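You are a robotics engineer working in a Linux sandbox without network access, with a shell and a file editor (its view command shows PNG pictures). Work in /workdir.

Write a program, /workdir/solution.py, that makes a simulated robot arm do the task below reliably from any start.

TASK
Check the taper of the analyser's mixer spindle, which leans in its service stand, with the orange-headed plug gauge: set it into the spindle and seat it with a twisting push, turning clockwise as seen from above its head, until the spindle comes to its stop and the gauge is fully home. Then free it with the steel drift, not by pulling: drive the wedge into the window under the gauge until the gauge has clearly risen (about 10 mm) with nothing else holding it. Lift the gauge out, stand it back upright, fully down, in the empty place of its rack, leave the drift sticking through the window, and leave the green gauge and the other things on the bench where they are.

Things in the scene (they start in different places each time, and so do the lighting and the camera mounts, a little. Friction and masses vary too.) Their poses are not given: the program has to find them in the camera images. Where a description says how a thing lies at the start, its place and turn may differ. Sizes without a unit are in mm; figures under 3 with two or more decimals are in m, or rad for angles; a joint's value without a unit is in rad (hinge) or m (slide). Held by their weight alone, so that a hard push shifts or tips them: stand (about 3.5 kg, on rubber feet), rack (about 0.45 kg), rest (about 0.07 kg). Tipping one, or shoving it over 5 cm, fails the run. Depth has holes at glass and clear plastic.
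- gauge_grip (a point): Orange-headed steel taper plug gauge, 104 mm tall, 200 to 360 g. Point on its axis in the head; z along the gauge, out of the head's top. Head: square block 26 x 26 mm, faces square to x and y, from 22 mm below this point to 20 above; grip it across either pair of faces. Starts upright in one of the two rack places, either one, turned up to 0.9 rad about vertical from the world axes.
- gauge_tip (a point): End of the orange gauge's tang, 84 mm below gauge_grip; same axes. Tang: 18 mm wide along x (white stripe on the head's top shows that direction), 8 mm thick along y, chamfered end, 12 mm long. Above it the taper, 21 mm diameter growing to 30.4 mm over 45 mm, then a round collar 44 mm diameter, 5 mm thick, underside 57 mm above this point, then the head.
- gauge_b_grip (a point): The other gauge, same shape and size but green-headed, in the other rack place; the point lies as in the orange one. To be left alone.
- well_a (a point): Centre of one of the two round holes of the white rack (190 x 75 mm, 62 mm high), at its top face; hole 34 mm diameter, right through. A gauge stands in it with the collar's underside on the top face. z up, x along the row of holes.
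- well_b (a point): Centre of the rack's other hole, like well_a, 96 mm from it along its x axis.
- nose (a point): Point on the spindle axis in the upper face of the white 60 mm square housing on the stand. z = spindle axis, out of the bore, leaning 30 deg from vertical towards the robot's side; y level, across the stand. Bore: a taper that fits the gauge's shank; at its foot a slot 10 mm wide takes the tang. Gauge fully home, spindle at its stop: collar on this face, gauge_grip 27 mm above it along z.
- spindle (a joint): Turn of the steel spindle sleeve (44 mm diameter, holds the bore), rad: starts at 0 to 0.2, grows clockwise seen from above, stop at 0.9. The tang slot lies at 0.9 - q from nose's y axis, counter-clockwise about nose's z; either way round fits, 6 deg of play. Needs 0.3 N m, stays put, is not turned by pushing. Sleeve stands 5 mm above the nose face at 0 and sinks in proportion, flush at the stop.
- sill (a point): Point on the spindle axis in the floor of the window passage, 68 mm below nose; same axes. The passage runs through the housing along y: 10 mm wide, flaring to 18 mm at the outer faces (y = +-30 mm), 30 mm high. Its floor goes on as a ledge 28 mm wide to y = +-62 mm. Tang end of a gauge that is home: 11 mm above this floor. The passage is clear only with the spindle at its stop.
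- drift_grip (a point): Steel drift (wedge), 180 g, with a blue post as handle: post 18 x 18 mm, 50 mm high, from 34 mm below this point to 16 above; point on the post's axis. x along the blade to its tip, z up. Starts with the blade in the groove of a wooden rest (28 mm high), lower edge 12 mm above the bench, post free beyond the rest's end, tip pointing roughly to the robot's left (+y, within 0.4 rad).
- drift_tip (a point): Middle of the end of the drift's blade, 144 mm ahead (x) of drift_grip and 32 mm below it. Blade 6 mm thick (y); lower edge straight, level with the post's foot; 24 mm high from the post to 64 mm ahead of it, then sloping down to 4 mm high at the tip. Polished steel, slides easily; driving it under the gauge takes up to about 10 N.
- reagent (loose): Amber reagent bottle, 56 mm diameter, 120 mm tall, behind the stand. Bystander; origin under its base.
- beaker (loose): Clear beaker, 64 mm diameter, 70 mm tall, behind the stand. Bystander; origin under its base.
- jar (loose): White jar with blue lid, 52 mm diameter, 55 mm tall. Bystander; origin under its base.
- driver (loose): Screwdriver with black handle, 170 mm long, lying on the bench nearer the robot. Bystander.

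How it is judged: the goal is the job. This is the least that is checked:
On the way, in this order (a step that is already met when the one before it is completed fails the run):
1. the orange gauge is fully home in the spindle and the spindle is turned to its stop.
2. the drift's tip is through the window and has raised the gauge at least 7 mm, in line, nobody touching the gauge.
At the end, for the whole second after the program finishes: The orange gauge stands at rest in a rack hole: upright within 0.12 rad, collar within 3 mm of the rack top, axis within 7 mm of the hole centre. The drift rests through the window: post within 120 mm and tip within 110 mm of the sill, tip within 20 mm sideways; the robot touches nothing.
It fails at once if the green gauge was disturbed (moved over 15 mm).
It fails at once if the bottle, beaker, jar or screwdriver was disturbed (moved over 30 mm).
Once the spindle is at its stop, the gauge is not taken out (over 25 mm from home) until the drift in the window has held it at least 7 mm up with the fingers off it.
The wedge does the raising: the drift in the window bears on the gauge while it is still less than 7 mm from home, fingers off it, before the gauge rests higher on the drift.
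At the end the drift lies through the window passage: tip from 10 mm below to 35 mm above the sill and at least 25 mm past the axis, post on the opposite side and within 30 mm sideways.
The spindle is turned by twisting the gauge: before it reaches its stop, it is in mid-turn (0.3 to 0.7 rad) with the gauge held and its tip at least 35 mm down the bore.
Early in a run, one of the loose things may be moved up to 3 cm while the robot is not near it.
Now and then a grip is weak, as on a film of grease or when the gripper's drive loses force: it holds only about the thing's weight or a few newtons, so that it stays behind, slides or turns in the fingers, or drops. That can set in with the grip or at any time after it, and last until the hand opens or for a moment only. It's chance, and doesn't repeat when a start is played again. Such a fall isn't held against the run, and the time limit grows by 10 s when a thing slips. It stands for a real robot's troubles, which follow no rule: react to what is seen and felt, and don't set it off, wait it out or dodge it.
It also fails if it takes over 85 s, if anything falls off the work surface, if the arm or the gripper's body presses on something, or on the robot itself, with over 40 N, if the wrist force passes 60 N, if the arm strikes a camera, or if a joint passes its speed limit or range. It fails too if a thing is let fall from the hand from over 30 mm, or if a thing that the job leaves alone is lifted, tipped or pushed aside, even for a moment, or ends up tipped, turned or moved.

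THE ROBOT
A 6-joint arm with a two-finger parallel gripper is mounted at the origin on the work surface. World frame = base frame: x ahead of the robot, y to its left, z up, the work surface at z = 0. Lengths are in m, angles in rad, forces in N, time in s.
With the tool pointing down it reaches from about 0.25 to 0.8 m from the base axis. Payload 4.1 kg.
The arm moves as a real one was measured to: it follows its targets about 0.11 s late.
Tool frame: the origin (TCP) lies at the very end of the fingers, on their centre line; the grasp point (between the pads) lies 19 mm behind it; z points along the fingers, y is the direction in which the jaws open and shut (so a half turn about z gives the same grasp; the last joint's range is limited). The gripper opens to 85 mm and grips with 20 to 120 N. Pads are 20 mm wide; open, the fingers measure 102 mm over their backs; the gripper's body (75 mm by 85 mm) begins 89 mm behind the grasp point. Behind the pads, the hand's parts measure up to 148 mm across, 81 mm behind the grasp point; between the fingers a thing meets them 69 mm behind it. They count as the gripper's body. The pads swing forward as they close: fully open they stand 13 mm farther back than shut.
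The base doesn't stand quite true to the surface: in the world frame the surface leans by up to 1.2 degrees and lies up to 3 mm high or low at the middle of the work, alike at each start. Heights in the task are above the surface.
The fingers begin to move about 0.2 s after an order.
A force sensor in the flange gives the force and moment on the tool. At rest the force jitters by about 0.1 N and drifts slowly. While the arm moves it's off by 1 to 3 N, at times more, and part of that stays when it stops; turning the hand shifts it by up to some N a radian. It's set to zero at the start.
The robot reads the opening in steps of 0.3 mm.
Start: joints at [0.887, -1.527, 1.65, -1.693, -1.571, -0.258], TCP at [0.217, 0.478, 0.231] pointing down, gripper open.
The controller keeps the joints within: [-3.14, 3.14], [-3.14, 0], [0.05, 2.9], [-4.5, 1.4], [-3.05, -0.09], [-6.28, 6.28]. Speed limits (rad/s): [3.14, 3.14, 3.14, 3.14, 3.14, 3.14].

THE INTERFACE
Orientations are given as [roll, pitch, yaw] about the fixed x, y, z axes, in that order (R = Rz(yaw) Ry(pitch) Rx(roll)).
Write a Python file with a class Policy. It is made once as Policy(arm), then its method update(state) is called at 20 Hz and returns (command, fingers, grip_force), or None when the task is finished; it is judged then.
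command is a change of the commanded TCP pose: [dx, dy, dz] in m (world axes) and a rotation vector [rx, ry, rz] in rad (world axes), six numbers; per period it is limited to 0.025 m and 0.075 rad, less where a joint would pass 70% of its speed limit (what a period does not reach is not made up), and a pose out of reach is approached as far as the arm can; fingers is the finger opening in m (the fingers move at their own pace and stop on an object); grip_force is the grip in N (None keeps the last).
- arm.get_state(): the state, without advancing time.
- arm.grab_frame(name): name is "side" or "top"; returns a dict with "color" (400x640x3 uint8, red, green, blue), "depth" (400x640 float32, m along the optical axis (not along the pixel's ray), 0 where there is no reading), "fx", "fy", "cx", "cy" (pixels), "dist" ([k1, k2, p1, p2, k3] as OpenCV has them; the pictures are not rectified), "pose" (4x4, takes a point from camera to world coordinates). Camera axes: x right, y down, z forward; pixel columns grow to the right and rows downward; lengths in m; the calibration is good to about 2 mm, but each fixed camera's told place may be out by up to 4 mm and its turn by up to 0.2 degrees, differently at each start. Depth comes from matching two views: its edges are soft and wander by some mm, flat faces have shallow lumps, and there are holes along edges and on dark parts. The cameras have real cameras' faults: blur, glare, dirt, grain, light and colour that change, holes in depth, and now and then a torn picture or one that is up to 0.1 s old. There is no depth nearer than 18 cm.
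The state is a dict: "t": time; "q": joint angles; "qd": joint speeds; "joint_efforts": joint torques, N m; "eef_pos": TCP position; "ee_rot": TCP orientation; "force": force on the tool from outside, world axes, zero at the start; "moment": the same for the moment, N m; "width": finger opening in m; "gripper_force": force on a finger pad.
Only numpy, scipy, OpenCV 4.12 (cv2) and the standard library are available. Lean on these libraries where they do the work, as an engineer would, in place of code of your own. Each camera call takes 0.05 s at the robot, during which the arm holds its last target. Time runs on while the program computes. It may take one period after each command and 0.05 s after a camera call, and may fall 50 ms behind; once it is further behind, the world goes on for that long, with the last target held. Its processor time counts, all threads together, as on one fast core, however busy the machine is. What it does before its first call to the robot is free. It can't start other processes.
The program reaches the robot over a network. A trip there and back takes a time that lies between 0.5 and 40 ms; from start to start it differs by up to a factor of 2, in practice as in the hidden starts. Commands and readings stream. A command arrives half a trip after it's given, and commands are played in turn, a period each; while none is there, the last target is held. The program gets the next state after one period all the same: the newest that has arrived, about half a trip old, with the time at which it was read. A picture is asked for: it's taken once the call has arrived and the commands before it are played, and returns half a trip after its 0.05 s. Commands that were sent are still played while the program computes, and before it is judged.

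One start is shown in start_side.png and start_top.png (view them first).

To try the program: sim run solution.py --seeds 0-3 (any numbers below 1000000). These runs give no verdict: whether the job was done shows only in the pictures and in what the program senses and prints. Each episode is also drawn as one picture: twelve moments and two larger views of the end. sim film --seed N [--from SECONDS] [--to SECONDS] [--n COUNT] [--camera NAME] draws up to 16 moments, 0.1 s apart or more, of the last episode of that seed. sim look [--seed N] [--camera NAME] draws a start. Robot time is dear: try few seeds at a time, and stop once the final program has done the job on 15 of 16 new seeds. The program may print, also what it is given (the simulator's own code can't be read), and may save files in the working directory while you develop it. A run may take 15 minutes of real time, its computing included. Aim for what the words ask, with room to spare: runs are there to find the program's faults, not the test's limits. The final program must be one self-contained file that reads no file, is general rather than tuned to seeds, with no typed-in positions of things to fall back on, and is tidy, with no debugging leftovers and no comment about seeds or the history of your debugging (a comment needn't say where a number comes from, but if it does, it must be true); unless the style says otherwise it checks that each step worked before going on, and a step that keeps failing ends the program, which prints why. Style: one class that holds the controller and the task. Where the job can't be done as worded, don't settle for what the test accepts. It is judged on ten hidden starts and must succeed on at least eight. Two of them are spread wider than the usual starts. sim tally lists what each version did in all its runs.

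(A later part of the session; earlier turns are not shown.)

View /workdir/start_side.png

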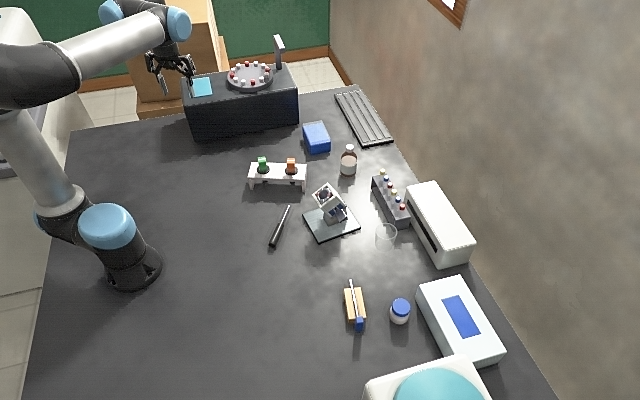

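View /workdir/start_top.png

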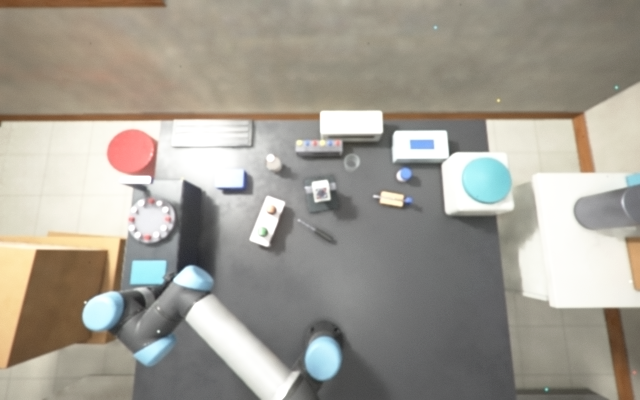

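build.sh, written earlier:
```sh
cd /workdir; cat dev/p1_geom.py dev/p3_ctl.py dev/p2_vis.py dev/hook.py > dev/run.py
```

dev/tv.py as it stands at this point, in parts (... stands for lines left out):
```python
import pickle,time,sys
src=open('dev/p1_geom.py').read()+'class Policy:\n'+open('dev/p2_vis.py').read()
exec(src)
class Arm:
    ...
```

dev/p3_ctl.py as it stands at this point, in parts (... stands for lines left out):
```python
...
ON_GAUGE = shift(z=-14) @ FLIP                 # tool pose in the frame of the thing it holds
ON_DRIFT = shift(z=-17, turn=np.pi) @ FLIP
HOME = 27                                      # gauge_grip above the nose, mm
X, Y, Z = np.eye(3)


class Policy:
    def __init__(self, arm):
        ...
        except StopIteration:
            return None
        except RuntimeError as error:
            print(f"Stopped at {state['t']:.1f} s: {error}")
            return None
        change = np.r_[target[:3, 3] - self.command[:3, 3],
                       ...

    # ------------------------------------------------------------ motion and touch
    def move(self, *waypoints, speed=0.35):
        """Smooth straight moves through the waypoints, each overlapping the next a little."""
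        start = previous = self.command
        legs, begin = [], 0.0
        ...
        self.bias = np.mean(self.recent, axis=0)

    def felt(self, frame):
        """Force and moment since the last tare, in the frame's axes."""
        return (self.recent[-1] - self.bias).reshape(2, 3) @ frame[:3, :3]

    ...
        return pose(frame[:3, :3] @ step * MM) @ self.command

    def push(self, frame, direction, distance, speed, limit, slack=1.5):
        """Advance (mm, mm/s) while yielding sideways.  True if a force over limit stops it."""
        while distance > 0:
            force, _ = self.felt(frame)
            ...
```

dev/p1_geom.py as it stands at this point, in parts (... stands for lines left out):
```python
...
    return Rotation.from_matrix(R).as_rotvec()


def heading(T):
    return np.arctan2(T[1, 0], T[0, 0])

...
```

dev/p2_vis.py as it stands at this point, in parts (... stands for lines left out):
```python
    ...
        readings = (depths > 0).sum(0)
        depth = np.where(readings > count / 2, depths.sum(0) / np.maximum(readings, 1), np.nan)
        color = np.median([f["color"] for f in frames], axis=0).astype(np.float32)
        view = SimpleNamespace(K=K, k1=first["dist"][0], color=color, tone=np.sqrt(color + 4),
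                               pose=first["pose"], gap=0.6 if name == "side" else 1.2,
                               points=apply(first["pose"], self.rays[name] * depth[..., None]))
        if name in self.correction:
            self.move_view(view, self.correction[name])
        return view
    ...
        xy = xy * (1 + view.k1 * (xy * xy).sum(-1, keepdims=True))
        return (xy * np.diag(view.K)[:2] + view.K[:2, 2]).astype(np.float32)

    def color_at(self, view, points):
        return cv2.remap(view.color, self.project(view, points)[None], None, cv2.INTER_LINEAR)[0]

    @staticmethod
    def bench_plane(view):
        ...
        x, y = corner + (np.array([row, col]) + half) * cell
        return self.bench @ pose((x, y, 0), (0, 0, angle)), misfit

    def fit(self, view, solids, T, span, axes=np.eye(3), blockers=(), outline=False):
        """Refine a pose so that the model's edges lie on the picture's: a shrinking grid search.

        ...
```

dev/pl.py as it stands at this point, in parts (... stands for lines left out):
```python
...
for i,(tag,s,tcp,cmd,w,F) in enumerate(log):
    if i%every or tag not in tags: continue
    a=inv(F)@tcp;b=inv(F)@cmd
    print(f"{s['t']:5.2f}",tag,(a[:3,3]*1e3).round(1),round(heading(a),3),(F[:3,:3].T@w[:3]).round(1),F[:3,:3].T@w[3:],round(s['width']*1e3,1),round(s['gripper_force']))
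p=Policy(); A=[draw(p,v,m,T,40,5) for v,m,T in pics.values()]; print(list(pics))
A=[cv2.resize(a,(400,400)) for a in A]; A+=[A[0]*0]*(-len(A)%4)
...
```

```bash
cd /workdir; python3 - <<'E'
s=open('dev/p1_geom.py').read()
s=s[:s.index("# Shapes.")]
s=s.replace("DT = 0.05\n","DT = 0.05\nX, Y, Z = np.eye(3)\n")
s=s.replace('''def heading(T):''','''def lattice(*ticks):
    return np.stack(np.meshgrid(*ticks), -1).reshape(-1, len(ticks))


def offset(frame, T):
    """Position of a pose in a frame, in mm."""
    return (inv(frame) @ T)[:3, 3] / MM


def heading(T):''')
s+='''def model(solids, outline=False, tint=None, **more):
    return SimpleNamespace(solids=solids, outline=outline, tint=tint, **more)


# ---------------------------------------------------------------- the parts
# Stand, rack and rest have their origin on the bench.  Sizes that the task does not give
# (nose height, base plate, rack top, rest) were measured with the cameras and by touch.
FLIP = pose(rotvec=np.pi * X)
NOSE = pose(140 * MM * Z, -np.pi / 6 * Y)
HOME = 27                                       # gauge_grip above the nose, mm
WELLS = [shift(x, 0, 62 + 27) for x in (-48, 48)]
DRIFT_ON_REST = shift(z=46)

HOUSING = model([box((-30, 30), (-30, 30), (-72, 0), NOSE),
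                 box((-14, 14), (-62, 62), (-69, -68), NOSE),
                 box((-22, 22), (-22, 22), (-1, 0.1), NOSE)])
STAND = model(HOUSING.solids + [box((-46, 99), (-65, 65), (3, 13)), disc(15.2, (4, 4.4), NOSE),
                                box((-22, 22), (-30.1, 30.1), (-68, -38), NOSE)])
RACK_TOP = model([box((-95, 95), (-37.5, 37.5), (55, 62))], outline=True)
RACK = model(RACK_TOP.solids + gauge_solids(WELLS[0]) + gauge_solids(WELLS[1]))
REST = model(drift_solids(DRIFT_ON_REST) + [box((19, 109), (-23, 23), (0, 28))])
REST_OUTLINE = model(REST.solids, outline=True)

# paint: points in the coloured handle; tint: the colour channels whose ratio shows it;
# core: points inside the part, to compare with depth; grasp: tool pose in the part's frame.
GAUGE = model(gauge_solids() + [disc(12.8, (-72, -27))], name="gauge", width=26, tint=(0, 1),
              paint=lattice((-10, 0, 10), (-10, 0, 10), (-18, -9, 0, 9, 17)) * MM,
              core=lattice((-5, 5), (-5, 5), np.arange(-70, 16, 7)) * MM,
              grasp=shift(z=-14) @ FLIP)
DRIFT = model(drift_solids(), name="drift", width=18, tint=(2, 0),
              paint=lattice((-6, 0, 6), (-6, 0, 6), (-30, -20, -9, 2, 12)) * MM,
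              core=np.vstack([lattice([0], [0], np.arange(-28, 13, 8)),
                              lattice(np.arange(16, 90, 8), [0], (-28, -20)),
                              lattice(np.arange(96, 130, 8), [0], [-29])]) * MM,
              grasp=shift(z=-17, turn=np.pi) @ FLIP)


def hand_solids(width, T):
    """Fingers, linkage, body and wrist around the tool pose T, opened to a width in mm."""
    half = width / 2
    return [box((-11, 11), (half, half + 9), (-60, 0), T),
            box((-11, 11), (-half - 9, -half), (-60, 0), T),
            box((-20, 20), (-half - 35, half + 35), (-110, -55), T),
            box((-45, 45), (-45, 45), (-330, -105), T)]


'''
open('dev/p1_geom.py','w').write(s)

s=open('dev/p2_vis.py').read()
s=s.replace('''        view = SimpleNamespace(K=K, k1=first["dist"][0], color=color, tone=np.sqrt(color + 4),
                               pose=first["pose"], gap=0.6 if name == "side" else 1.2,
                               points=apply(first["pose"], self.rays[name] * depth[..., None]))
''','''        points = apply(first["pose"], self.rays[name] * depth[..., None])
        on_bench = (abs(points[..., 2]) < 0.02) & (norm(points[..., :2] - (0.5, 0), axis=-1) < 0.3)
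        grey = np.median(color[on_bench][::7], axis=0) + 1
        view = SimpleNamespace(K=K, k1=first["dist"][0], pose=first["pose"], points=points,
                               depth=depth.astype(np.float32), tone=np.sqrt(color + 4),
                               color=color * (grey.mean() / grey) + 4,
                               gap=0.6 if name == "side" else 1.2)
''')
s=s.replace('''    def color_at(self, view, points):
        return cv2.remap(view.color, self.project(view, points)[None], None, cv2.INTER_LINEAR)[0]
''','''    def sample(self, view, image, points):
        return cv2.remap(image, self.project(view, points), None, cv2.INTER_LINEAR)

    @staticmethod
    def tinted(color, tint):
        """From 0 to 1: how surely a colour is that of a part's handle."""
        return np.clip((np.log(color[..., tint[0]] / color[..., tint[1]]) - 0.06) / 0.16, 0, 1)
''')
s=s[:s.index("    def fit(self")]+'''    def cues(self, view, part, T, moves, gap=0.6, stride=1, blockers=()):
        """How well a view bears out each of the poses T @ moves: edges, colour and depth."""
        def placed(points):
            poses = T @ moves
            return points @ poses[:, :3, :3].transpose(0, 2, 1) + poses[:, None, :3, 3]

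        def unblocked(points):
            spans = [ray_span(planes, points, eye - points) for planes, _ in blockers]
            free = np.all([np.maximum(a, 0) >= b for a, b in spans], axis=0)
            return points[free] if np.sum(free) > 3 else points

        eye = (inv(T) @ view.pose)[:3, 3]
        points, directions = (a[::stride] for a in
                              visible_edges(part.solids, eye, blockers, part.outline))
        cues = np.zeros((3, len(moves)))
        if len(points):
            at, ahead = (self.project(view, placed(p)) for p in (points, points + directions * MM))
            length = norm(ahead - at, axis=-1) + 1e-6
            across = (ahead - at)[..., ::-1] * np.float32([1, -1]) / length[..., None]
            left, right = (cv2.remap(view.tone, at + side * max(gap, view.gap) * across, None,
                                     cv2.INTER_CUBIC) for side in (1, -1))
            cues[0] = (np.sqrt(norm(left - right, axis=-1) + 0.1) * length).sum(1) / length.sum(1)
        if part.tint:
            color = self.sample(view, view.color, placed(unblocked(part.paint))) + 1e-3
            cues[1] = self.tinted(color, part.tint).mean(1)
            core = unblocked(part.core)
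            spans = [ray_span(planes, core, eye - core) for planes, _ in part.solids]
            skin = np.max([np.where(a < b, b, 0) for a, b in spans], axis=0)
            core = placed(core)
            expected = apply(inv(view.pose), core)[..., 2] * (1 - skin)
            miss = (self.sample(view, view.depth, core) - expected) / (9 * MM)
            cues[2] = np.nan_to_num(np.exp(-miss ** 2), nan=0.3).mean(1)
        return cues

    def fit(self, views, part, T, span, axes=None, blockers=(), rounds=5):
        """Refine a pose by a shrinking grid search.  Returns it with its three cues.

        span: how far to search along (mm) and about (rad) the axes of the frame `axes`,
        by default the part's own.  blockers: solids in the world that may hide the part.
        """
        span = np.array(span) * [MM, MM, MM, 1, 1, 1]
        step = np.minimum(span, [3 * MM] * 3 + [0.06 if span[3:].max() < 0.3 else 0.12] * 3)
        frame = (T if axes is None else axes)[:3, :3]
        for gap, stride in ((1.0, 3), (0.7, 1), (0.6, 1), (0.6, 1), (0.6, 1))[:rounds]:
            grid = lattice(*[np.arange(-round(s / d), round(s / d) + 1) * d if s else [0]
                             for s, d in zip(span, step)])
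            local = T[:3, :3].T @ frame
            moves = np.tile(np.eye(4), (len(grid), 1, 1))
            moves[:, :3, :3] = Rotation.from_rotvec(grid[:, 3:] @ local.T).as_matrix()
            moves[:, :3, 3] = grid[:, :3] @ local.T
            hiding = [(planes @ T, edges) for planes, edges in blockers]
            cues = np.mean([self.cues(v, part, T, moves, gap, stride, hiding) for v in views], 0)
            best = np.argmax(CUE_WEIGHTS @ cues)
            T = T @ moves[best]
            step = step / 2
            span = step * (2 if stride > 1 and np.count_nonzero(span) < 4 else 1)
        return T, cues[:, best]

    def survey(self):
        """Find the bench, the stand, the rack with the orange gauge, and the drift."""
        def level(plane):
            return pose((0, 0, plane[2] - 0.5 * plane[0]), (plane[1], -plane[0], 0))

        views = {"side": self.capture("side", 5), "top": self.capture("top", 3)}
        side, top = views.values()
        planes = {name: self.bench_plane(view) for name, view in views.items()}
        # The height is known to be near zero, so the readings of it count only in part.
        self.bench = level(planes["side"] * [0.5, 0.5, 0.4] + planes["top"] * [0.5, 0.5, 0.2])
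        for name, view in views.items():
            self.correction[name] = self.bench @ inv(level(planes[name]))
            self.move_view(view, self.correction[name])

        poses, offsets = [], []
        for name, part, plain, headings in (("stand", STAND, HOUSING, np.arange(-0.8, 0.81, 0.1)),
                                            ("rack", RACK, RACK_TOP, np.arange(-1.5, 1.6, 0.1)),
                                            ("drift", REST, REST_OUTLINE, np.arange(0.5, 2.7, 0.1))):
            rough, misfit = self.match(top, part.solids, headings)
            if misfit > 0.4:
                raise RuntimeError(f"cannot find the {name}")
            above, _ = self.fit([top], plain, rough, (9, 9, 0, 0, 0, 0.12))
            beside, _ = self.fit([side], part, above, (15, 15, 0, 0, 0, 0.06))
            poses.append(beside)
            offsets.append(above[:3, 3] - beside[:3, 3])

        # The two cameras are equally well calibrated: meet halfway.
        half = np.median(offsets, axis=0) / 2
        print('half', half * 1e3)  #DBG
        for name, T in (("side", pose(half)), ("top", pose(-half))):
            self.correction[name] = T @ self.correction[name]
            self.move_view(views[name], T)
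        self.stand, self.rack, self.rest = (pose(half) @ T for T in poses)
        orange = [self.cues(side, GAUGE, self.rack @ well, np.eye(4)[None])[1, 0] for well in WELLS]
        if max(orange) < 0.3:
            raise RuntimeError("cannot find the orange gauge in the rack")
        self.slot = WELLS[np.argmax(orange)]
        self.well, self.nose = self.rack @ self.slot, self.stand @ NOSE
        self.note_clutter(top)

    def note_clutter(self, top):
        """Keep the points of everything that stands on the bench, for clearance checks."""
        points = top.points.reshape(-1, 3)
        height = apply(inv(self.bench), points)[:, 2]
        self.clutter = points[(height > 0.012) & (height < 0.2) & (points[:, 0] > 0.15)
                              & (points[:, 0] < 0.95) & (abs(points[:, 1]) < 0.7)]

    def crowding(self, solids, margin=0.008):
        """Number of clutter points in or near the solids."""
        return np.any([(self.clutter @ planes[:, :3].T + planes[:, 3] < margin).all(1)
                       for planes, _ in solids], axis=0).sum()

    def track(self, view, part, T):
        """Find a thing on the bench again that may have been moved since it was last seen."""
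        T, _ = self.fit([view], part, T, (36, 36, 0, 0, 0, 0.12), rounds=2)
        return self.fit([view], part, T, (3, 3, 0, 0, 0, 0.06))[0]

    def spot(self, view, part, T, span, axes=None):
        """The pose of the gauge or the drift if it is seen near T, else None."""
        T, cues = self.fit([view], part, T, span, axes)
        self.note('spot', view, part, T, cues)  #DBG
        return T if cues[1] > 0.45 else None

    def in_hand(self, view):
        """The held part's pose as seen, and whether it has shifted in the fingers."""
        expected = self.tcp @ inv(self.hold)
        hand = hand_solids(self.held.width, self.tcp)
        near, near_cues = self.fit([view], self.held, expected, (6, 6, 3, 0, 0, 0), self.tcp, hand)
        swing = 0.72 if self.held is GAUGE else 1.3
        far, _ = self.fit([view], self.held, expected, (9, 0, 27, 0, swing, 0), self.tcp, hand, 2)
        far, far_cues = self.fit([view], self.held, far, (3, 3, 3, 0, 0.06, 0), self.tcp, hand, 4)
        tip = self.held.core[np.argmax(norm(self.held.core, axis=1))]
        moved = (CUE_WEIGHTS @ (far_cues - near_cues) > 0.15
                 and norm(apply(far, tip) - apply(expected, tip)) > 10 * MM)
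        self.note('hand', view, self.held, far if moved else near, near_cues, far_cues, offset(expected, near), offset(expected, far), rotvec((inv(expected) @ far)[:3, :3]), moved, expected=expected, tcp=self.tcp)  #DBG
        return (far if moved else near), moved

    def search_bench(self, views, part):
        """Pose of a part that has fallen, from the coloured patches that may be its handle."""
        if part is GAUGE:       # resting on the collar and on the head or the tip
            attitudes = [pose(rotvec=(np.pi / 2 + tilt) * X) for tilt in (-0.22, 0.22)]
        else:                   # upright or on either side
            attitudes = [pose(rotvec=roll * X) for roll in (0, -np.pi / 2, np.pi / 2)]
        found = []
        for view in views:
            local = apply(inv(self.bench), view.points)
            patches, count = ndimage.label(
                (self.tinted(view.color, part.tint) > 0.9) & (local[..., 2] < 0.11)
                & (local[..., 2] > 0.008) & (abs(local[..., 0] - 0.5) < 0.28)
                & (abs(local[..., 1]) < 0.5))
            sizes = np.bincount(patches.ravel())
            for label in np.flatnonzero((sizes > 15) & (sizes < 260)):
                centre = np.median(view.points[patches == label], axis=0) - part.width * MM / 3 * Z
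                found.append(centre)
        centres = [c for i, c in enumerate(found) if all(norm(c - d) > 0.02 for d in found[:i])]
        if not centres:
            return None

        def merit(T):
            cues = np.mean([self.cues(v, part, T, shifts, 1.0, 3) for v in views], axis=0)
            return (CUE_WEIGHTS @ cues).max()

        shifts = np.array([shift(*d) for d in lattice(*[(-4, 0, 4)] * 3)])
        poses = [pose(centre, turn * Z) @ attitude @ pose(-part.paint.mean(0)) for centre in centres
                 for turn in np.arange(24) * np.pi / 12 for attitude in attitudes]
        fits = [self.fit(views, part, T, (6, 6, 3, 0, 0, 0.18), self.bench, rounds=3)
                for T in sorted(poses, key=merit)[-6:]]
        T, cues = max(fits, key=lambda fit: CUE_WEIGHTS @ fit[1])
        if part is GAUGE:
            T, cues = self.fit(views, part, T, (0, 0, 3, 0.12, 0, 0.8), rounds=3)
        for v in views: self.note('search', v, part, T, cues, len(centres))  #DBG
        return T if cues[1] > 0.45 and cues[2] > 0.45 else None
'''
open('dev/p2_vis.py','w').write(s)
s=open('dev/p1_geom.py').read()
s=s.replace("X, Y, Z = np.eye(3)\n","X, Y, Z = np.eye(3)\nCUE_WEIGHTS = np.array([1.0, 1.5, 1.5])          # edges, colour, depth\n")
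open('dev/p1_geom.py','w').write(s)
E
cat > dev/p3_ctl.py <<'E'
class Policy:
    """The task is one generator that yields a tool pose per period; update() plays it."""

    def __init__(self, arm):
        self.arm = arm
        self.rays, self.correction = {}, {}
        self.opening, self.grip = 0.06, 100.0
        self.command = None
        self.recent, self.bias = [], np.zeros(6)
        self.held = self.hold = None            # the part in the hand, the tool's pose on it
        self.bore = None                        # the nose as felt with the seated gauge
        self.steps = self.job()

    def update(self, state):
        self.state = state
        self.tcp = pose(state["eef_pos"], Rotation.from_euler("xyz", state["ee_rot"]).as_rotvec())
        self.recent = self.recent[-3:] + [np.r_[state["force"], state["moment"]]]
        if self.command is None:
            self.command = self.parking = self.tcp
        try:
            if self.held and self.gap() < self.held.width - 9:
                name, self.held = self.held.name, None
                target = self.steps.throw(RuntimeError(f"the {name} slipped out of the fingers"))
            else:
                target = next(self.steps)
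        except StopIteration:
            return None
        except RuntimeError as error:
            print(f"Stopped at {state['t']:.1f} s: {error}")
            return None
        change = np.r_[target[:3, 3] - self.command[:3, 3],
                       rotvec(target[:3, :3] @ self.command[:3, :3].T)]
        self.command = target
        return change, self.opening, self.grip

    # ------------------------------------------------------------ the task
    def job(self):
        self.survey()
        for step in (self.seat_gauge, self.wedge_gauge, self.rack_gauge):
            for attempt in range(5):
                try:
                    if attempt:
                        yield from self.clear_hand()
                    yield from step(attempt > 0)
                    break
                except RuntimeError as error:
                    trouble = error
                    print(f"{self.state['t']:.1f} s, {step.__name__}: {trouble}")
            else:
                raise RuntimeError(f"{step.__name__} keeps failing: {trouble}")
        print(f"Done at {self.state['t']:.1f} s.")

    def seat_gauge(self, again):
        """Take the gauge to the spindle and twist it home."""
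        if again:
            place, gauge = yield from self.find_gauge()
        else:
            yield from self.move(self.well @ shift(z=100) @ GAUGE.grasp)
            view = yield from self.look()
            self.well = self.track(view, RACK, self.rack) @ self.slot
            place, gauge = "rack", self.gauge_in_rack(view)
            if gauge is None:
                raise RuntimeError("the gauge is not seen in the rack")
        self.tag = 'pick'  #DBG
        gauge = yield from self.take(GAUGE, gauge)
        if place == "rack":
            self.well = gauge
            self.tag = 'carry'  #DBG
            yield from self.move(self.drawn_back(150), self.over_bore(135))
            self.stand = self.track((yield from self.look()), STAND, self.stand)
            self.nose = self.stand @ NOSE
            yield from self.enter_bore()
        yield from self.twist_home()
        yield from self.release()
        yield from self.move(self.drawn_back(75))
        self.home = self.gauge_in_spindle((yield from self.look(5)), turn=0)
        print('home', self.home is not None and offset(self.nose, self.home))  #DBG
        if self.home is None or offset(self.nose, self.home)[2] > HOME + 7:
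            raise RuntimeError("the gauge is not seen home in the spindle")

    def over_bore(self, height):
        """Tool pose with the tang just anticlockwise of every place the slot may start at."""
        return self.nose @ shift(z=height, turn=0.94 - np.pi / 2) @ self.hold

    def enter_bore(self):
        """Lower the gauge until it bears in the spindle, feeling for the bore if need be."""
        yield from self.move(self.over_bore(118))
        seen, moved = self.in_hand((yield from self.look()))
        if moved:
            self.hold = inv(seen) @ self.tcp
            raise RuntimeError("the gauge has shifted in the fingers")
        aim = -0.0 * (seen[:3, 3] - (self.tcp @ inv(self.hold))[:3, 3]) @ self.nose[:3, :3]
        self.tag, self.frame = 'down', self.nose  #DBG
        ring = [(r * np.cos(a), r * np.sin(a)) for r, count in ((5, 6), (9, 8))
                for a in np.arange(count) * 2 * np.pi / count]
        for attempt, (x, y) in enumerate([(0, 0)] + ring):
            aside = pose(self.nose[:3, :3] @ (aim + np.array([x, y, 0]) * MM) * [1, 1, 1])
            yield from self.move(aside @ self.over_bore(94 if attempt else 98))
            yield from self.tare()
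            if not (yield from self.push(self.nose, -Z, self.height() - 70, 14, 6)):
                break
            print('blocked', self.height())  #DBG
            yield from self.move(self.drawn_back(94 - self.height()))
        else:
            yield from self.move(self.over_bore(135))
            raise RuntimeError("the gauge does not enter the bore")
        if not (yield from self.push(self.nose, -Z, 20, 20, 7)):
            yield from self.push(self.nose, -Z, 30, 9, 6)

    def height(self):
        """Commanded height of the held gauge above the nose, mm."""
        return offset(self.nose, self.command @ inv(self.hold))[2]

    def twist_home(self):
        """Push with 10 N and turn clockwise while the gauge bears: it finds the slot, then the stop."""
        self.tag, self.frame = 'twist', self.nose  #DBG
        stopped = False
        for _ in range(round(16 / DT)):
            force, moment = self.felt(self.nose)
            stopped = moment[2] > 0.75
            if stopped or self.height() < HOME - 14 or self.grip_fault():
                break
            turn = 0.018 * np.clip((force[2] - 3) / 3, 0, 1)
            sink = 0.012 * (10 - force[2]) + 0.25 * (force[2] < 2) + 5.5 * turn * (moment[2] > 0.15)
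            yield self.nudged(self.nose, 0.4 * self.centring(self.nose) - sink * Z) @ shift(turn=turn)
        for _ in range(6 * int(stopped)):
            yield self.nudged(self.nose, 0.012 * (self.felt(self.nose)[0][2] - 15) * Z)
        seated, fault = inv(self.nose) @ self.tcp @ inv(self.hold), self.grip_fault()
        # At the stop the head is square to the housing, but for the play and the hand's wind-up.
        past = (-heading(seated) + np.pi / 4) % (np.pi / 2) - np.pi / 4
        print('seated', seated[:3, 3] * 1e3, heading(seated), past, fault)  #DBG
        if fault or not stopped or not 0 < past < 0.42:
            yield from self.release()
            raise RuntimeError(fault or "the spindle has not come to its stop")
        yield from self.move(self.command @ shift(turn=-0.12))
        self.bore = self.nose @ pose(seated[:3, 3] * [1, 1, 0])
        self.seated_turn = heading(inv(self.nose) @ self.command @ inv(self.hold))

    def wedge_gauge(self, again):
        """Drive the drift under the gauge and see that the gauge has risen."""
        self.tag = 'todrift'  #DBG
        if again:
            place, drift = yield from self.find_drift()
        else:
            yield from self.move(self.rest @ DRIFT_ON_REST @ shift(z=140) @ DRIFT.grasp)
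            view = yield from self.look()
            self.rest = self.track(view, REST, self.rest)
            place, drift = "bench", self.rest @ DRIFT_ON_REST
            if self.spot(view, DRIFT, drift, (3, 3, 0, 0, 0, 0)) is None:
                raise RuntimeError("the drift is not seen on its rest")
        yield from self.take(DRIFT, drift)
        self.tag = 'dcarry'  #DBG
        if place == "window":
            pitch = rotvec((inv(self.in_window(0)) @ drift)[:3, :3])[1]
            if abs(pitch) > 0.07:
                yield from self.move(self.in_window(self.tip()[1], 1.5) @ self.hold, speed=0.05)
            yield from self.tare()
        else:
            yield from self.enter_window()
        yield from self.drive()
        yield from self.release()
        self.tag = 'regrasp'  #DBG
        yield from self.move(self.drawn_back(130), self.on_gauge(80))
        view = yield from self.look(5)
        gauge, drift = self.gauge_in_spindle(view, turn=0), self.drift_in_window(view)
        if gauge is None or drift is None:
            raise RuntimeError("the gauge and the drift are not both seen in the spindle")
        rise = offset(self.nose, gauge)[2] - offset(self.nose, self.home)[2]
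        depth = offset(self.nose, drift @ shift(x=144))[1]
        print('rise', rise, offset(self.nose, gauge), 'tip', depth)  #DBG
        # The wedge's depth gives the rise more finely than the gauge's own picture does.
        if rise < 5 or depth < 55:
            raise RuntimeError(f"the gauge has risen by only {min(rise, (depth - 22) / 4):.0f} mm")

    def in_window(self, tip, lift=0.0):
        """Drift pose with its tip a distance past the axis and its edge above the sill, mm."""
        return self.bore @ shift(0, tip - 144, lift - 34, np.pi / 2)

    def on_gauge(self, rise):
        return self.bore @ shift(z=HOME + rise, turn=self.seated_turn) @ GAUGE.grasp

    def tip(self):
        """Commanded place of the end of the held drift's lower edge, from the sill, mm."""
        return offset(self.bore @ shift(z=-68), self.command @ inv(self.hold) @ shift(144, 0, -34))

    def enter_window(self):
        """Carry the drift to the stand and lower its tip until it touches the ledge."""
        yield from self.move(self.drawn_back(120), self.in_window(-75, 55) @ self.hold)
        seen, moved = self.in_hand((yield from self.look()))
        if moved:
            self.hold = inv(seen) @ self.tcp
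            raise RuntimeError("the drift has shifted in the fingers")
        yield from self.move(self.in_window(-46, 16) @ self.hold, speed=0.15)
        yield from self.tare()
        self.tag, self.frame = 'touch', self.bore  #DBG
        while self.tip()[2] > -10 and self.felt(self.bore)[1][0] < 0.15:
            yield self.nudged(self.bore, -0.45 * Z)
        print('touch', self.tip())  #DBG
        if not -10 < self.tip()[2] < 8:
            yield from self.move(self.in_window(-75, 55) @ self.hold, speed=0.15)
            raise RuntimeError("the drift's tip does not meet the ledge")
        yield self.nudged(self.bore, 1.2 * Z)

    def drive(self):
        """Slide the drift along the sill until it is 43 mm past the point where it meets the tang."""
        self.tag, self.frame = 'drive', self.bore  #DBG
        goal, free_moment = 70, None
        while self.tip()[1] < goal:
            force, moment = self.felt(self.bore)
            tip = self.tip()[1]
            if -force[1] > (12 if tip < 10 else 25):
                yield self.nudged(self.bore, -1.5 * Y)
                if tip > 25:
                    break
                yield from self.move(self.nudged(self.bore, (-50 - tip) * Y + Z), speed=0.06)
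                yield from self.move(self.in_window(-75, 55) @ self.hold, speed=0.15)
                raise RuntimeError("the drift is blocked in the window")
            if tip < 10:
                free_moment = moment[0]
            elif free_moment is not None and moment[0] < free_moment - 0.25:
                goal, free_moment = np.clip(tip - 3 + 43, 61, 72), None
                print('onset', tip)  #DBG
            aside = np.clip(0.025 * (force - np.clip(force, -1.5, 1.5)), -0.4, 0.4)
            yield self.nudged(self.bore, aside * [1, 0, 1] + 1.0 * Y)
        yield from self.wait(0.2)
        print('driven', self.tip())  #DBG

    def rack_gauge(self, again):
        """Lift the freed gauge out and stand it in the rack."""
        place = (yield from self.find_gauge())[0] if again else "spindle"
        if place == "spindle":
            yield from self.take(GAUGE, self.on_gauge(10) @ inv(GAUGE.grasp))
            self.tag, self.frame = 'pull', self.bore  #DBG
            if (yield from self.push(self.bore, Z, 20, 30, 15)):
                yield from self.release()
                raise RuntimeError("the gauge does not come free")
            yield from self.move(self.drawn_back(70))
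            yield from self.stand_in_rack()
        view = yield from self.look()
        if self.gauge_in_rack(view) is None:
            raise RuntimeError("the gauge is not seen standing in the rack")
        drift = self.drift_in_window(view)
        print('end tip', drift is not None and offset(self.nose, drift @ shift(x=144)))  #DBG
        if drift is None or offset(self.nose, drift @ shift(x=144))[1] < 35:
            raise RuntimeError("the drift is no longer seen through the window")

    def stand_in_rack(self):
        """Stand the held gauge in its hole, however it sits in the fingers, and let go."""
        self.tag = 'back'  #DBG
        upright = self.well
        if self.hold[2, 2] > -0.9:              # held aslant: lean the hand where there is room
            upright = min((self.well @ shift(turn=a) for a in np.arange(12) * np.pi / 6),
                          key=lambda T: self.awkwardness(T @ self.hold, GAUGE.width + 30))
        yield from self.move(upright @ shift(z=150) @ self.hold)
        for _ in range(3):
            yield from self.move(upright @ shift(z=92) @ self.hold)
            seen, moved = self.in_hand((yield from self.look()))
            if not moved:
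                break
            self.hold = inv(seen) @ self.tcp
        self.tag, self.frame = 'place', upright  #DBG
        for x, y in ((0, 0), (7, 0), (-7, 0), (0, 7), (0, -7)):
            yield from self.move(upright @ shift(x, y, 66) @ self.hold)
            yield from self.tare()
            if not (yield from self.push(upright, -Z, 26, 18, 3.5)):
                break
            yield from self.move(self.nudged(upright, 20 * Z))
        else:
            yield from self.move(upright @ shift(z=150) @ self.hold)
            raise RuntimeError("the gauge does not enter the rack")
        if not (yield from self.push(upright, -Z, 30, 30, 5)):
            yield from self.push(upright, -Z, 20, 9, 5)
        print('placed', offset(upright, self.command @ inv(self.hold)))  #DBG
        yield from self.release()
        yield from self.move(self.drawn_back(85))

    # ------------------------------------------------------------ finding parts, recovering
    def gauge_in_rack(self, view):
        gauge = self.spot(view, GAUGE, self.well @ shift(turn=-heading(self.well)),
                          (6, 6, 0, 0, 0, 0.8))
        return None if gauge is None else self.squared(gauge, self.bench, 0)

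    def gauge_in_spindle(self, view, turn=0.8):
        gauge = self.spot(view, GAUGE, self.nose @ shift(z=HOME + 8, turn=-np.pi / 2),
                          (3, 0, 15, 0, 0, turn), self.nose)
        return None if gauge is None else self.squared(gauge, self.nose, -1.2)

    @staticmethod
    def squared(gauge, frame, angle):
        """Of the four poses that fit the square head, the one nearest an angle in a frame."""
        quarters = np.round((angle - heading(inv(frame) @ gauge)) / (np.pi / 2))
        return gauge @ shift(turn=quarters * np.pi / 2)

    def drift_in_window(self, view, wide=False):
        seen = self.nose @ shift(0, -115 if wide else -85, -34, np.pi / 2)
        return self.spot(view, DRIFT, seen, (54, 0, 18, 0, 0.24, 0) if wide else (24, 3, 0, 0, 0, 0))

    def overview(self):
        """Both views with the arm out of the way."""
        yield from self.move(self.at_height(0.25), self.parking @ shift(z=-30))
        views = [(yield from self.look()), self.capture("top", 3)]
        self.note_clutter(views[1])
        return views

    def find_gauge(self):
        """Where the gauge is now, and its pose.  A fallen one is first stood in the rack."""
        for attempt in range(3):
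            views = (yield from self.overview()) if attempt == 1 else [(yield from self.look())]
            for place, find in (("rack", self.gauge_in_rack), ("spindle", self.gauge_in_spindle)):
                gauge = find(views[0])
                if gauge is not None:
                    return place, gauge
            if attempt == 1:
                gauge = self.search_bench(views, GAUGE)
                if gauge is None:
                    break
                yield from self.take_fallen(GAUGE, gauge)
                yield from self.stand_in_rack()
        raise RuntimeError("the gauge is nowhere to be seen")

    def find_drift(self):
        """Where the drift is now, and its pose.  One lying on its side is first stood up."""
        for attempt in range(3):
            views = (yield from self.overview()) if attempt else [(yield from self.look())]
            drift = self.drift_in_window(views[0], wide=True)
            if drift is not None:
                return "window", self.bore @ inv(self.nose) @ drift
            if attempt:
                drift = self.search_bench(views, DRIFT)
                if drift is None:
                    break
                if drift[2, 2] > 0.7:
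                    return "bench", drift
                yield from self.take_fallen(DRIFT, drift)
                yield from self.stand_on_bench()
        raise RuntimeError("the drift is nowhere to be seen")

    def clear_hand(self):
        """After trouble: put down what is held, and draw the open hand clear."""
        self.tag = 'clear'  #DBG
        if self.held is GAUGE:
            yield from self.move(self.at_height(0.24))
            yield from self.stand_in_rack()
        elif self.held is DRIFT:
            yield from self.stand_on_bench()
        else:
            yield from self.wait(0.3)
            yield from self.release()
            yield from self.move(self.drawn_back(70 * (self.command[2, 3] < 0.21)))

    def awkwardness(self, tool, width):
        """Cost of a hand pose: things in its way, a wrist out of easy reach, a long way to turn."""
        reach = norm(apply(tool, -0.28 * Z)[:2])
        return (self.crowding(hand_solids(width, tool)) + 2000 * max(0, 0.3 - reach, reach - 0.72)
                + 3 * norm(rotvec(tool[:3, :3] @ self.command[:3, :3].T)))

    def take_fallen(self, part, T):
        """Pick up a lying part by its handle, the hand leaning towards the handle's top."""
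        self.tag = 'fallen'  #DBG
        up = T[:3, 2] * [1, 1, 0] / norm(T[:2, 2])
        handle = apply(T, (5 if part is GAUGE else 7) * MM * Z)
        floor = min(apply(self.bench, handle * [1, 1, 0])[2], handle[2] - part.width / 2 * MM)
        floor = max(floor, handle[2] - 0.03)
        self.clutter = self.clutter[norm(self.clutter - handle, axis=1) > 0.04]
        choices = []
        for lean in (0.8, 0.6, 0.4):
            z = -np.sin(lean) * up - np.cos(lean) * Z
            depth = (handle[2] - floor - 3 * MM - 11 * MM * np.sin(lean)) / np.cos(lean)
            for y in (np.cross(Z, up), np.cross(up, Z)):
                tool = pose(handle + z * np.clip(depth, 0, 12 * MM))
                tool[:3, :3] = np.c_[np.cross(y, z), y, z]
                choices.append((self.awkwardness(tool, part.width + 24) + 20 * (0.8 - lean), tool))
        _, tool = min(choices, key=lambda choice: choice[0])
        print('fallen', T[:3, 3], T[:3, 2], [round(c[0]) for c in choices])  #DBG
        self.opening = (part.width + 24) * MM
        over = tool @ shift(z=-60)
        yield from self.move(pose((0.25 - over[2, 3]) * Z) @ over, over)
        yield from self.move(tool, speed=0.06)
        yield from self.close(part, inv(T) @ tool)
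        yield from self.move(self.nudged(self.bench, 30 * Z), speed=0.1)
        yield from self.move(self.at_height(0.26))

    def stand_on_bench(self):
        """Stand the held drift upright on a clear patch of the bench and let go."""
        self.tag = 'setdown'  #DBG

        def cost(T):
            room = box((-30, 160), (-30, 30), (-34, 20), T)
            return (self.crowding([room]) + self.awkwardness(T @ self.hold, 60)
                    + 50 * norm(T[:3, 3] - self.rest[:3, 3]))

        square = self.rest @ shift(z=34, turn=np.pi / 2 - heading(self.rest))
        upright = min((square @ shift(x, y) for x in (-60, -30, 0) for y in (-90, 0, 80, 120, 160)),
                      key=cost)
        yield from self.move(self.at_height(0.2), upright @ shift(z=140) @ self.hold)
        yield from self.move(upright @ shift(z=25) @ self.hold, speed=0.12)
        yield from self.tare()
        self.grip = 20.0                        # lets the bench level the drift in the fingers
        yield from self.push(self.bench, -Z, 50, 14, 9, centre=False)
        yield from self.release()
        yield from self.move(self.drawn_back(70))

    # ------------------------------------------------------------ the hand
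    def gap(self):
        """Distance between the pads, mm: the fingers flex, so under load the opening reads small."""
        return self.state["width"] / MM + 0.047 * self.state["gripper_force"]

    def grip_fault(self):
        if self.state["gripper_force"] < 0.5 * self.grip:
            return f"the grip on the {self.held.name} is weak"
        if self.gap() > self.held.width + 2:
            return f"the {self.held.name} is askew in the fingers"
        return None

    def close(self, part, hold):
        self.opening, self.grip = 0.0, 100.0
        yield from self.wait(0.75)
        self.held, self.hold = part, hold
        yield from self.wait(DT)

    def release(self):
        self.held, self.opening = None, 0.06
        yield from self.wait(0.55)

    def take(self, part, T):
        """Grip a standing part, turning the hand until the pads lie flat.  Returns its pose."""
        self.opening = 0.06
        yield from self.move(T @ shift(z=70) @ part.grasp)
        yield from self.move(T @ part.grasp, speed=0.12)
        yield from self.tare()
        way, skew = 1, np.inf
        for _ in range(4):
            yield from self.close(part, part.grasp)
            fault, before, skew = self.grip_fault(), skew, (self.gap() - part.width) / 24
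            print('grip', part.name, round(heading(T), 2), round(self.gap(), 1), round(self.state['gripper_force']), fault)  #DBG
            if not fault:
                return T
            yield from self.release()
            if skew > 0.08:
                way = -way if skew > before - 0.03 else way
                T = T @ shift(turn=way * min(skew, 0.6))
                yield from self.move(T @ part.grasp)
        raise RuntimeError(fault)

    # ------------------------------------------------------------ motion and touch
    def move(self, *waypoints, speed=0.35):
        """Smooth straight moves through the waypoints, each overlapping the next a little."""
        start = previous = self.command
        legs, begin = [], 0.0
        for T in waypoints:
            travel, turn = T[:3, 3] - previous[:3, 3], rotvec(T[:3, :3] @ previous[:3, :3].T)
            time = max(1.5 * norm(travel) / speed, 1.4 * norm(turn), 2 * norm(travel) ** 0.5, DT)
            if legs:
                begin -= 0.25 * min(time, legs[-1][1])
            legs.append((begin, time, travel, turn))
            previous, begin = T, begin + time
        load = self.recent[-1][:3]
        for t in np.arange(DT, begin + DT, DT):
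            if norm(self.recent[-1][:3] - load) > 28:
                yield from self.retrace(self.tcp)
                raise RuntimeError("the hand has run into something")
            T = start.copy()
            for first, time, travel, turn in legs:
                s = np.clip((t - first) / time, 0, 1)
                s = s * s * (3 - 2 * s)
                T[:3, 3] += s * travel
                T[:3, :3] = Rotation.from_rotvec(s * turn).as_matrix() @ T[:3, :3]
            yield T

    def retrace(self, T):
        """Take the command back to a pose at once, within the limits of a period."""
        for _ in range(4):
            travel = T[:3, 3] - self.command[:3, 3]
            turn = rotvec(T[:3, :3] @ self.command[:3, :3].T)
            share = 1 / max(1, norm(travel) / 0.02, norm(turn) / 0.06)
            step = pose(self.command[:3, 3] + share * travel, share * turn)
            step[:3, :3] = step[:3, :3] @ self.command[:3, :3]
            yield step

    def push(self, frame, direction, distance, speed, limit, centre=True):
        """Advance (mm, mm/s) while yielding sideways.  True if a force over limit stops it."""
        while distance > 0:
            if -self.felt(frame)[0] @ direction > limit:
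                yield self.nudged(frame, -direction * 1.5 * speed * DT)
                return True
            step = min(distance, speed * DT)
            distance -= step
            yield self.nudged(frame, direction * step + centre * self.centring(frame))
        return False

    def centring(self, frame):
        """Step in mm that eases a side load on the gauge, read from the moment, which is quieter."""
        _, moment = self.felt(frame)
        force = np.array([-moment[1], moment[0], 0]) / 0.33
        return np.clip(0.1 * (force - np.clip(force, -0.4, 0.4)), -0.5, 0.5)

    def felt(self, frame):
        """Force and moment since the last tare, in the frame's axes."""
        return (self.recent[-1] - self.bias).reshape(2, 3) @ frame[:3, :3]

    def tare(self):
        yield from self.wait(0.35)
        self.bias = np.mean(self.recent, axis=0)

    def wait(self, seconds):
        for _ in range(round(seconds / DT)):
            yield self.command

    def look(self, count=3):
        """A side view once the arm has come to rest."""
        yield from self.wait(0.3)
        if norm(offset(self.command, self.tcp)) > 4:    # the controller cut a command short
            self.command = self.tcp
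        return self.capture("side", count)

    def nudged(self, frame, step):
        """The commanded pose, shifted by a step in mm along a frame's axes."""
        return pose(frame[:3, :3] @ step * MM) @ self.command

    def drawn_back(self, distance):
        return self.command @ shift(z=-distance)

    def at_height(self, height):
        return pose(max(0, height - self.command[2, 3]) * Z) @ self.command

E
cat > dev/hook.py <<'E'

import pickle, glob, os, time
np.set_printoptions(suppress=True, linewidth=200, precision=2)
def sketch(p,v,part,T,r=40,s=5):
    u=p.project(v,apply(T,visible_edges(part.solids,(inv(T)@v.pose)[:3,3])[0])); c=((u.min(0)+u.max(0))/2).round().astype(int).clip(r,[640-r,400-r])
    im=v.tone[c[1]-r:c[1]+r,c[0]-r:c[0]+r,::-1]**2-4; im=(255*(im.clip(0)/im.max())**.7).astype(np.uint8)
    im=cv2.resize(im,None,fx=s,fy=s,interpolation=cv2.INTER_CUBIC)
    for q in (u-c+r+.5)*s-.5: cv2.circle(im,tuple(q.round().astype(int)),1,(0,255,0),-1)
    return im
_P = Policy
class Policy(_P):
    def __init__(s, arm):
        s.log=[]; s.n=0; s.tag=''; s.frame=np.eye(4); _P.__init__(s, arm); s.dir='/workdir/data/r%06d'%(int.from_bytes(os.urandom(4))%10**6); os.makedirs(s.dir); print(s.dir); s.f=open(s.dir+'/log.pkl','wb'); s.tt=0; s.lt=''
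    def note(s,kind,view,part,T,*info,**kw):
        print('   ',s.n,round(s.state['t'],1),kind,part.name,*info)
        v=SimpleNamespace(K=view.K,k1=view.k1,pose=view.pose,gap=view.gap,depth=view.depth.astype(np.float32),raw=(view.tone**2-4).round().astype(np.uint8),wb=(view.color-4).mean((0,1))/(view.tone**2-4).mean((0,1)))
        pickle.dump((kind,vars(v),part.name,T,kw,s.nose),open(s.dir+'/%02d.pkl'%s.n,'wb')); s.n+=1
    def update(s, st):
        r=_P.update(s, st)
        s.tt=s.tt+1 if s.tag==s.lt else 0; s.lt=s.tag
        pickle.dump((s.tag, st, s.tcp, s.command, s.recent[-1]-s.bias, s.frame),s.f); s.f.flush()
        if r is not None and 'inject' in globals(): r=inject(s,r)
        return r
E
cat > dev/lib.py <<'E'
import sys,os
exec(open('/workdir/dev/run.py').read())
def view(d):
    v=SimpleNamespace(**d); c=v.raw.astype(np.float32); v.tone=np.sqrt(c+4); v.color=(c*v.wb+4).astype(np.float32); return v
def notes(r):
    for f in sorted(glob.glob(f'/workdir/data/{r}/[0-9]*.pkl')):
        k,v,n,T,kw,nose=pickle.load(open(f,'rb')); yield k,view(v),dict(gauge=GAUGE,drift=DRIFT)[n],T,kw,nose
def logs(r):
    f=open(f'/workdir/data/{r}/log.pkl','rb')
    while 1:
        try: yield pickle.load(f)
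        except EOFError: return
P=_P(None)
def sheet(A,n=6,fn='a',size=260):
    A=[cv2.resize(a,(size,size),interpolation=cv2.INTER_AREA) for a in A]; A+=[A[0]*0]*(-len(A)%n)
    cv2.imwrite(f'/workdir/pics/{fn}.png',np.vstack([np.hstack(A[i:i+n]) for i in range(0,len(A),n)]))
E
cat > dev/pl.py <<'E'
exec(open('/workdir/dev/lib.py').read())
r=sys.argv[1]; tags=sys.argv[2].split(','); every=int(sys.argv[3]) if len(sys.argv)>3 else 3
for i,(tag,s,tcp,cmd,w,F) in enumerate(logs(r)):
    if i%every or tag not in tags: continue
    a=inv(F)@tcp
    print(f"{s['t']:5.2f}",tag,(a[:3,3]*1e3).round(1),round(heading(a),3),(F[:3,:3].T@w[:3]).round(1),F[:3,:3].T@w[3:],round(s['width']*1e3,1),round(s['gripper_force']))
E
cat > dev/sh.py <<'E'
exec(open('/workdir/dev/lib.py').read())
A=[]
for r in sys.argv[1:]:
    for i,(k,v,p,T,kw,_) in enumerate(notes(r)):
        a=sketch(P,v,p,T,32,6); cv2.putText(a,f'{r} {i} {k}',(4,24),0,.8,(0,255,255),2); A.append(a)
sheet(A)
E
sh dev/build.sh; time sim run dev/run.py --seeds 1-4
```

```text
seed 1: ran (54.87 s, 1.32 s of it while the program computed)
  peaks (forces smoothed over 0.04 s; joint_speed as a share of its limit): {'wrist_N': 14.58, 'joint_speed': 0.37}
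  printed:
    /workdir/data/r143322
    half [-1.65  4.65  0.04]
        0 3.1 spot gauge [2.64 0.8  0.67]
    grip gauge -0.02 26.2 21 the grip on the gauge is weak
    grip gauge -0.02 26.5 99 None
        1 10.2 hand gauge [2.1  1.   0.83] [2.14 1.   0.84] [-3.   3.  -1.5] [-3.    3.38 -2.62] [-0.    0.02  0.  ] False
    seated [ 0.84 -2.08 26.59] -1.9284895445211263 0.35769321772622975 None
        2 22.9 spot gauge [2.28 0.66 0.69]
    home [-0.38  0.   25.06]
        3 24.9 spot drift [1.77 1.   0.87]
    grip drift 2.12 18.1 101 None
        4 29.5 hand drift [2.1  0.99 0.98] [2.24 0.99 0.98] [ 0.19  2.81 -1.88] [-0.37  2.63 -1.13] [ 0.   -0.02 -0.  ] False
    touch [  0.   -46.    -4.25]
    onset 28.999999999999037
    driven [-0.   69.   -1.39]
        5 40.8 spot gauge [2.11 0.69 0.52]
        6 40.8 spot drift [1.71 0.81 0.47]
    rise 11.812500000000028 [-3.75  0.   36.88] tip 63.875
    grip gauge -1.6 26.5 100 None
        7 47.6 hand gauge [1.98 0.36 0.69] [1.37 0.12 0.9 ] [-0.19  5.44 -4.31] [ 6.    0.75 20.62] [ 0.    0.11 -0.  ] False
    placed [ 0.12 -0.49  2.12]
        8 53.4 spot gauge [2.47 0.8  0.7 ]
        9 53.4 spot drift [1.59 1.   0.45]
    end tip [ -0.75  63.5  -34.  ]
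    Done at 53.4 s.
seed 2: ran (62.73 s, 1.49 s of it while the program computed)
  peaks (forces smoothed over 0.04 s; joint_speed as a share of its limit): {'wrist_N': 15.27, 'joint_speed': 0.43}
  printed:
    /workdir/data/r219647
    half [-0.12 -2.26 -0.03]
        0 3.5 spot gauge [2.26 0.74 0.48]
    grip gauge -0.4 29.0 91 the gauge is askew in the fingers
    grip gauge -0.28 31.1 88 the gauge is askew in the fingers
    grip gauge -0.5 27.4 95 None
        1 12.3 hand gauge [2.25 0.76 0.8 ] [1.94 0.89 0.37] [-4.88  6.37 -3.38] [4.87 4.12 1.87] [ 0.    0.34 -0.  ] False
    blocked 76.65000000000069
    blocked 77.55000000000054
    blocked 88.75000000000013
    blocked 89.45000000000012
    blocked 88.75000000000018
    seated [-3.68 -6.9  28.53] -1.7814490371370588 0.21065271034216249 None
        2 31.0 spot gauge [2.07 0.95 0.69]
    home [-0.75 -0.   24.69]
        3 33.1 spot drift [2.22 0.99 0.79]
    grip drift 1.42 18.1 100 None
        4 37.6 hand drift [1.71 0.99 0.32] [1.88 1.   0.22] [ 1.31 -4.31 -6.19] [ 1.87 -4.12  1.5 ] [0.  0.1 0. ] False
    touch [  0.   -46.    -1.55]
    onset 30.999999999999666
    driven [ 1.76 71.    0.54]
        5 48.7 spot gauge [1.94 0.92 0.68]
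        6 48.7 spot drift [1.62 1.   0.51]
    rise 12.374999999999861 [-3.19 -0.   37.06] tip 64.06249999999997
    grip gauge -1.81 26.5 99 None
        7 55.1 hand gauge [2.3  0.39 0.73] [1.61 0.41 0.97] [-2.44  6.38  0.19] [ 0.37  3.75 25.5 ] [-0.    0.02  0.  ] False
    placed [ 0.36 -0.46 -0.12]
        8 61.2 spot gauge [2.31 0.77 0.54]
        9 61.2 spot drift [1.6  1.   0.53]
    end tip [  0.56  63.87 -34.  ]
    Done at 61.2 s.
seed 3: ran (53.63 s, 1.34 s of it while the program computed)
  peaks (forces smoothed over 0.04 s; joint_speed as a share of its limit): {'wrist_N': 15.3, 'joint_speed': 0.43}
  printed:
    /workdir/data/r819826
    half [ 0.13 -0.39  0.  ]
        0 3.4 spot gauge [2.5  0.82 0.53]
    grip gauge -0.53 26.8 99 None
        1 9.1 hand gauge [2.34 0.98 0.9 ] [2.35 0.99 0.9 ] [-2.81  0.56  0.56] [-3.    0.75 -0.  ] [-0.   -0.01 -0.  ] False
    seated [-1.31 -0.78 26.46] -1.9122960338521007 0.3414997070572041 None
        2 22.4 spot gauge [2.32 0.91 0.62]
    home [-0.75  0.   25.81]
        3 24.3 spot drift [2.31 0.98 0.79]
    grip drift 1.72 18.1 101 None
        4 28.9 hand drift [2.43 0.94 0.98] [2.48 0.89 0.97] [ 0.94 -0.38  1.31] [ 1.12 -0.38  1.12] [-0.   -0.02 -0.  ] False
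    touch [  0. -46.  -2.]
    onset 23.99999999999844
    driven [ 0.   65.    0.89]
        5 39.7 spot gauge [2.05 0.91 0.64]
        6 39.7 spot drift [1.84 1.   0.53]
    rise 10.874999999999972 [-2.62  0.   36.69] tip 64.0625
    grip gauge -1.92 26.5 100 None
        7 46.2 hand gauge [1.83 0.71 0.59] [1.72 0.79 0.7 ] [ 1.88  2.06 -5.44] [ 3.   -0.37 -0.75] [-0.    0.13  0.  ] False
    placed [-0.03 -0.    1.67]
        8 52.1 spot gauge [2.45 0.83 0.6 ]
        9 52.1 spot drift [1.85 1.   0.53]
    end tip [ -1.5   63.69 -34.  ]
    Done at 52.1 s.
seed 4: ran (55.11 s, 1.51 s of it while the program computed)
  peaks (forces smoothed over 0.04 s; joint_speed as a share of its limit): {'wrist_N': 15.91, 'joint_speed': 0.44}
  printed:
    /workdir/data/r862244
    half [0.65 0.7  0.02]
        0 3.4 spot gauge [2.74 0.9  0.64]
    grip gauge -0.24 26.5 99 None
        1 9.3 hand gauge [1.98 0.99 0.88] [1.98 0.99 0.89] [ 0.38 -2.25 -0.  ] [ 0.75 -2.25 -0.  ] [0.   0.02 0.  ] False
    seated [ 2.86  5.55 25.77] -1.9101955882557093 0.3393992614608128 None
        2 21.4 spot gauge [2.11 0.98 0.57]
    home [ 0.38 -0.   26.56]
        3 23.7 spot drift [2.1  1.   0.79]
    grip drift 2.06 18.1 101 None
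        4 28.5 hand drift [1.99 0.98 0.99] [2.04 0.99 0.97] [-1.88  2.81  5.06] [-1.5   3.75  6.37] [ 0.   -0.09 -0.  ] False
    touch [ -0.   -46.    -4.25]
    onset 19.99999999999846
    driven [-0.   62.   -1.52]
        5 39.5 spot gauge [2.01 0.99 0.67]
        6 39.5 spot drift [1.44 1.   0.53]
    rise 9.75000000000006 [-3.38 -0.   36.31] tip 63.5
    grip gauge -1.92 26.0 6 the grip on the gauge is weak
    grip gauge -1.92 26.3 100 None
        7 47.8 hand gauge [1.9  1.   0.72] [1.91 1.   0.73] [ 0.37 -2.81 -2.44] [ 0.75 -1.5  -3.75] [ 0.    0.05 -0.  ] False
    placed [-0.    0.32  2.58]
        8 53.6 spot gauge [2.68 0.94 0.73]
        9 53.6 spot drift [1.5  1.   0.53]
    end tip [ -0.75  62.75 -34.  ]
    Done at 53.6 s.
seed 1 drawn, picture: /workdir/pics/film_27_1.png
seed 2 drawn, picture: /workdir/pics/film_27_2.png
seed 3 drawn, picture: /workdir/pics/film_27_3.png
seed 4 drawn, picture: /workdir/pics/film_27_4.png
4 run

real	1m55.140s
user	0m0.035s
sys	0m0.019s
```

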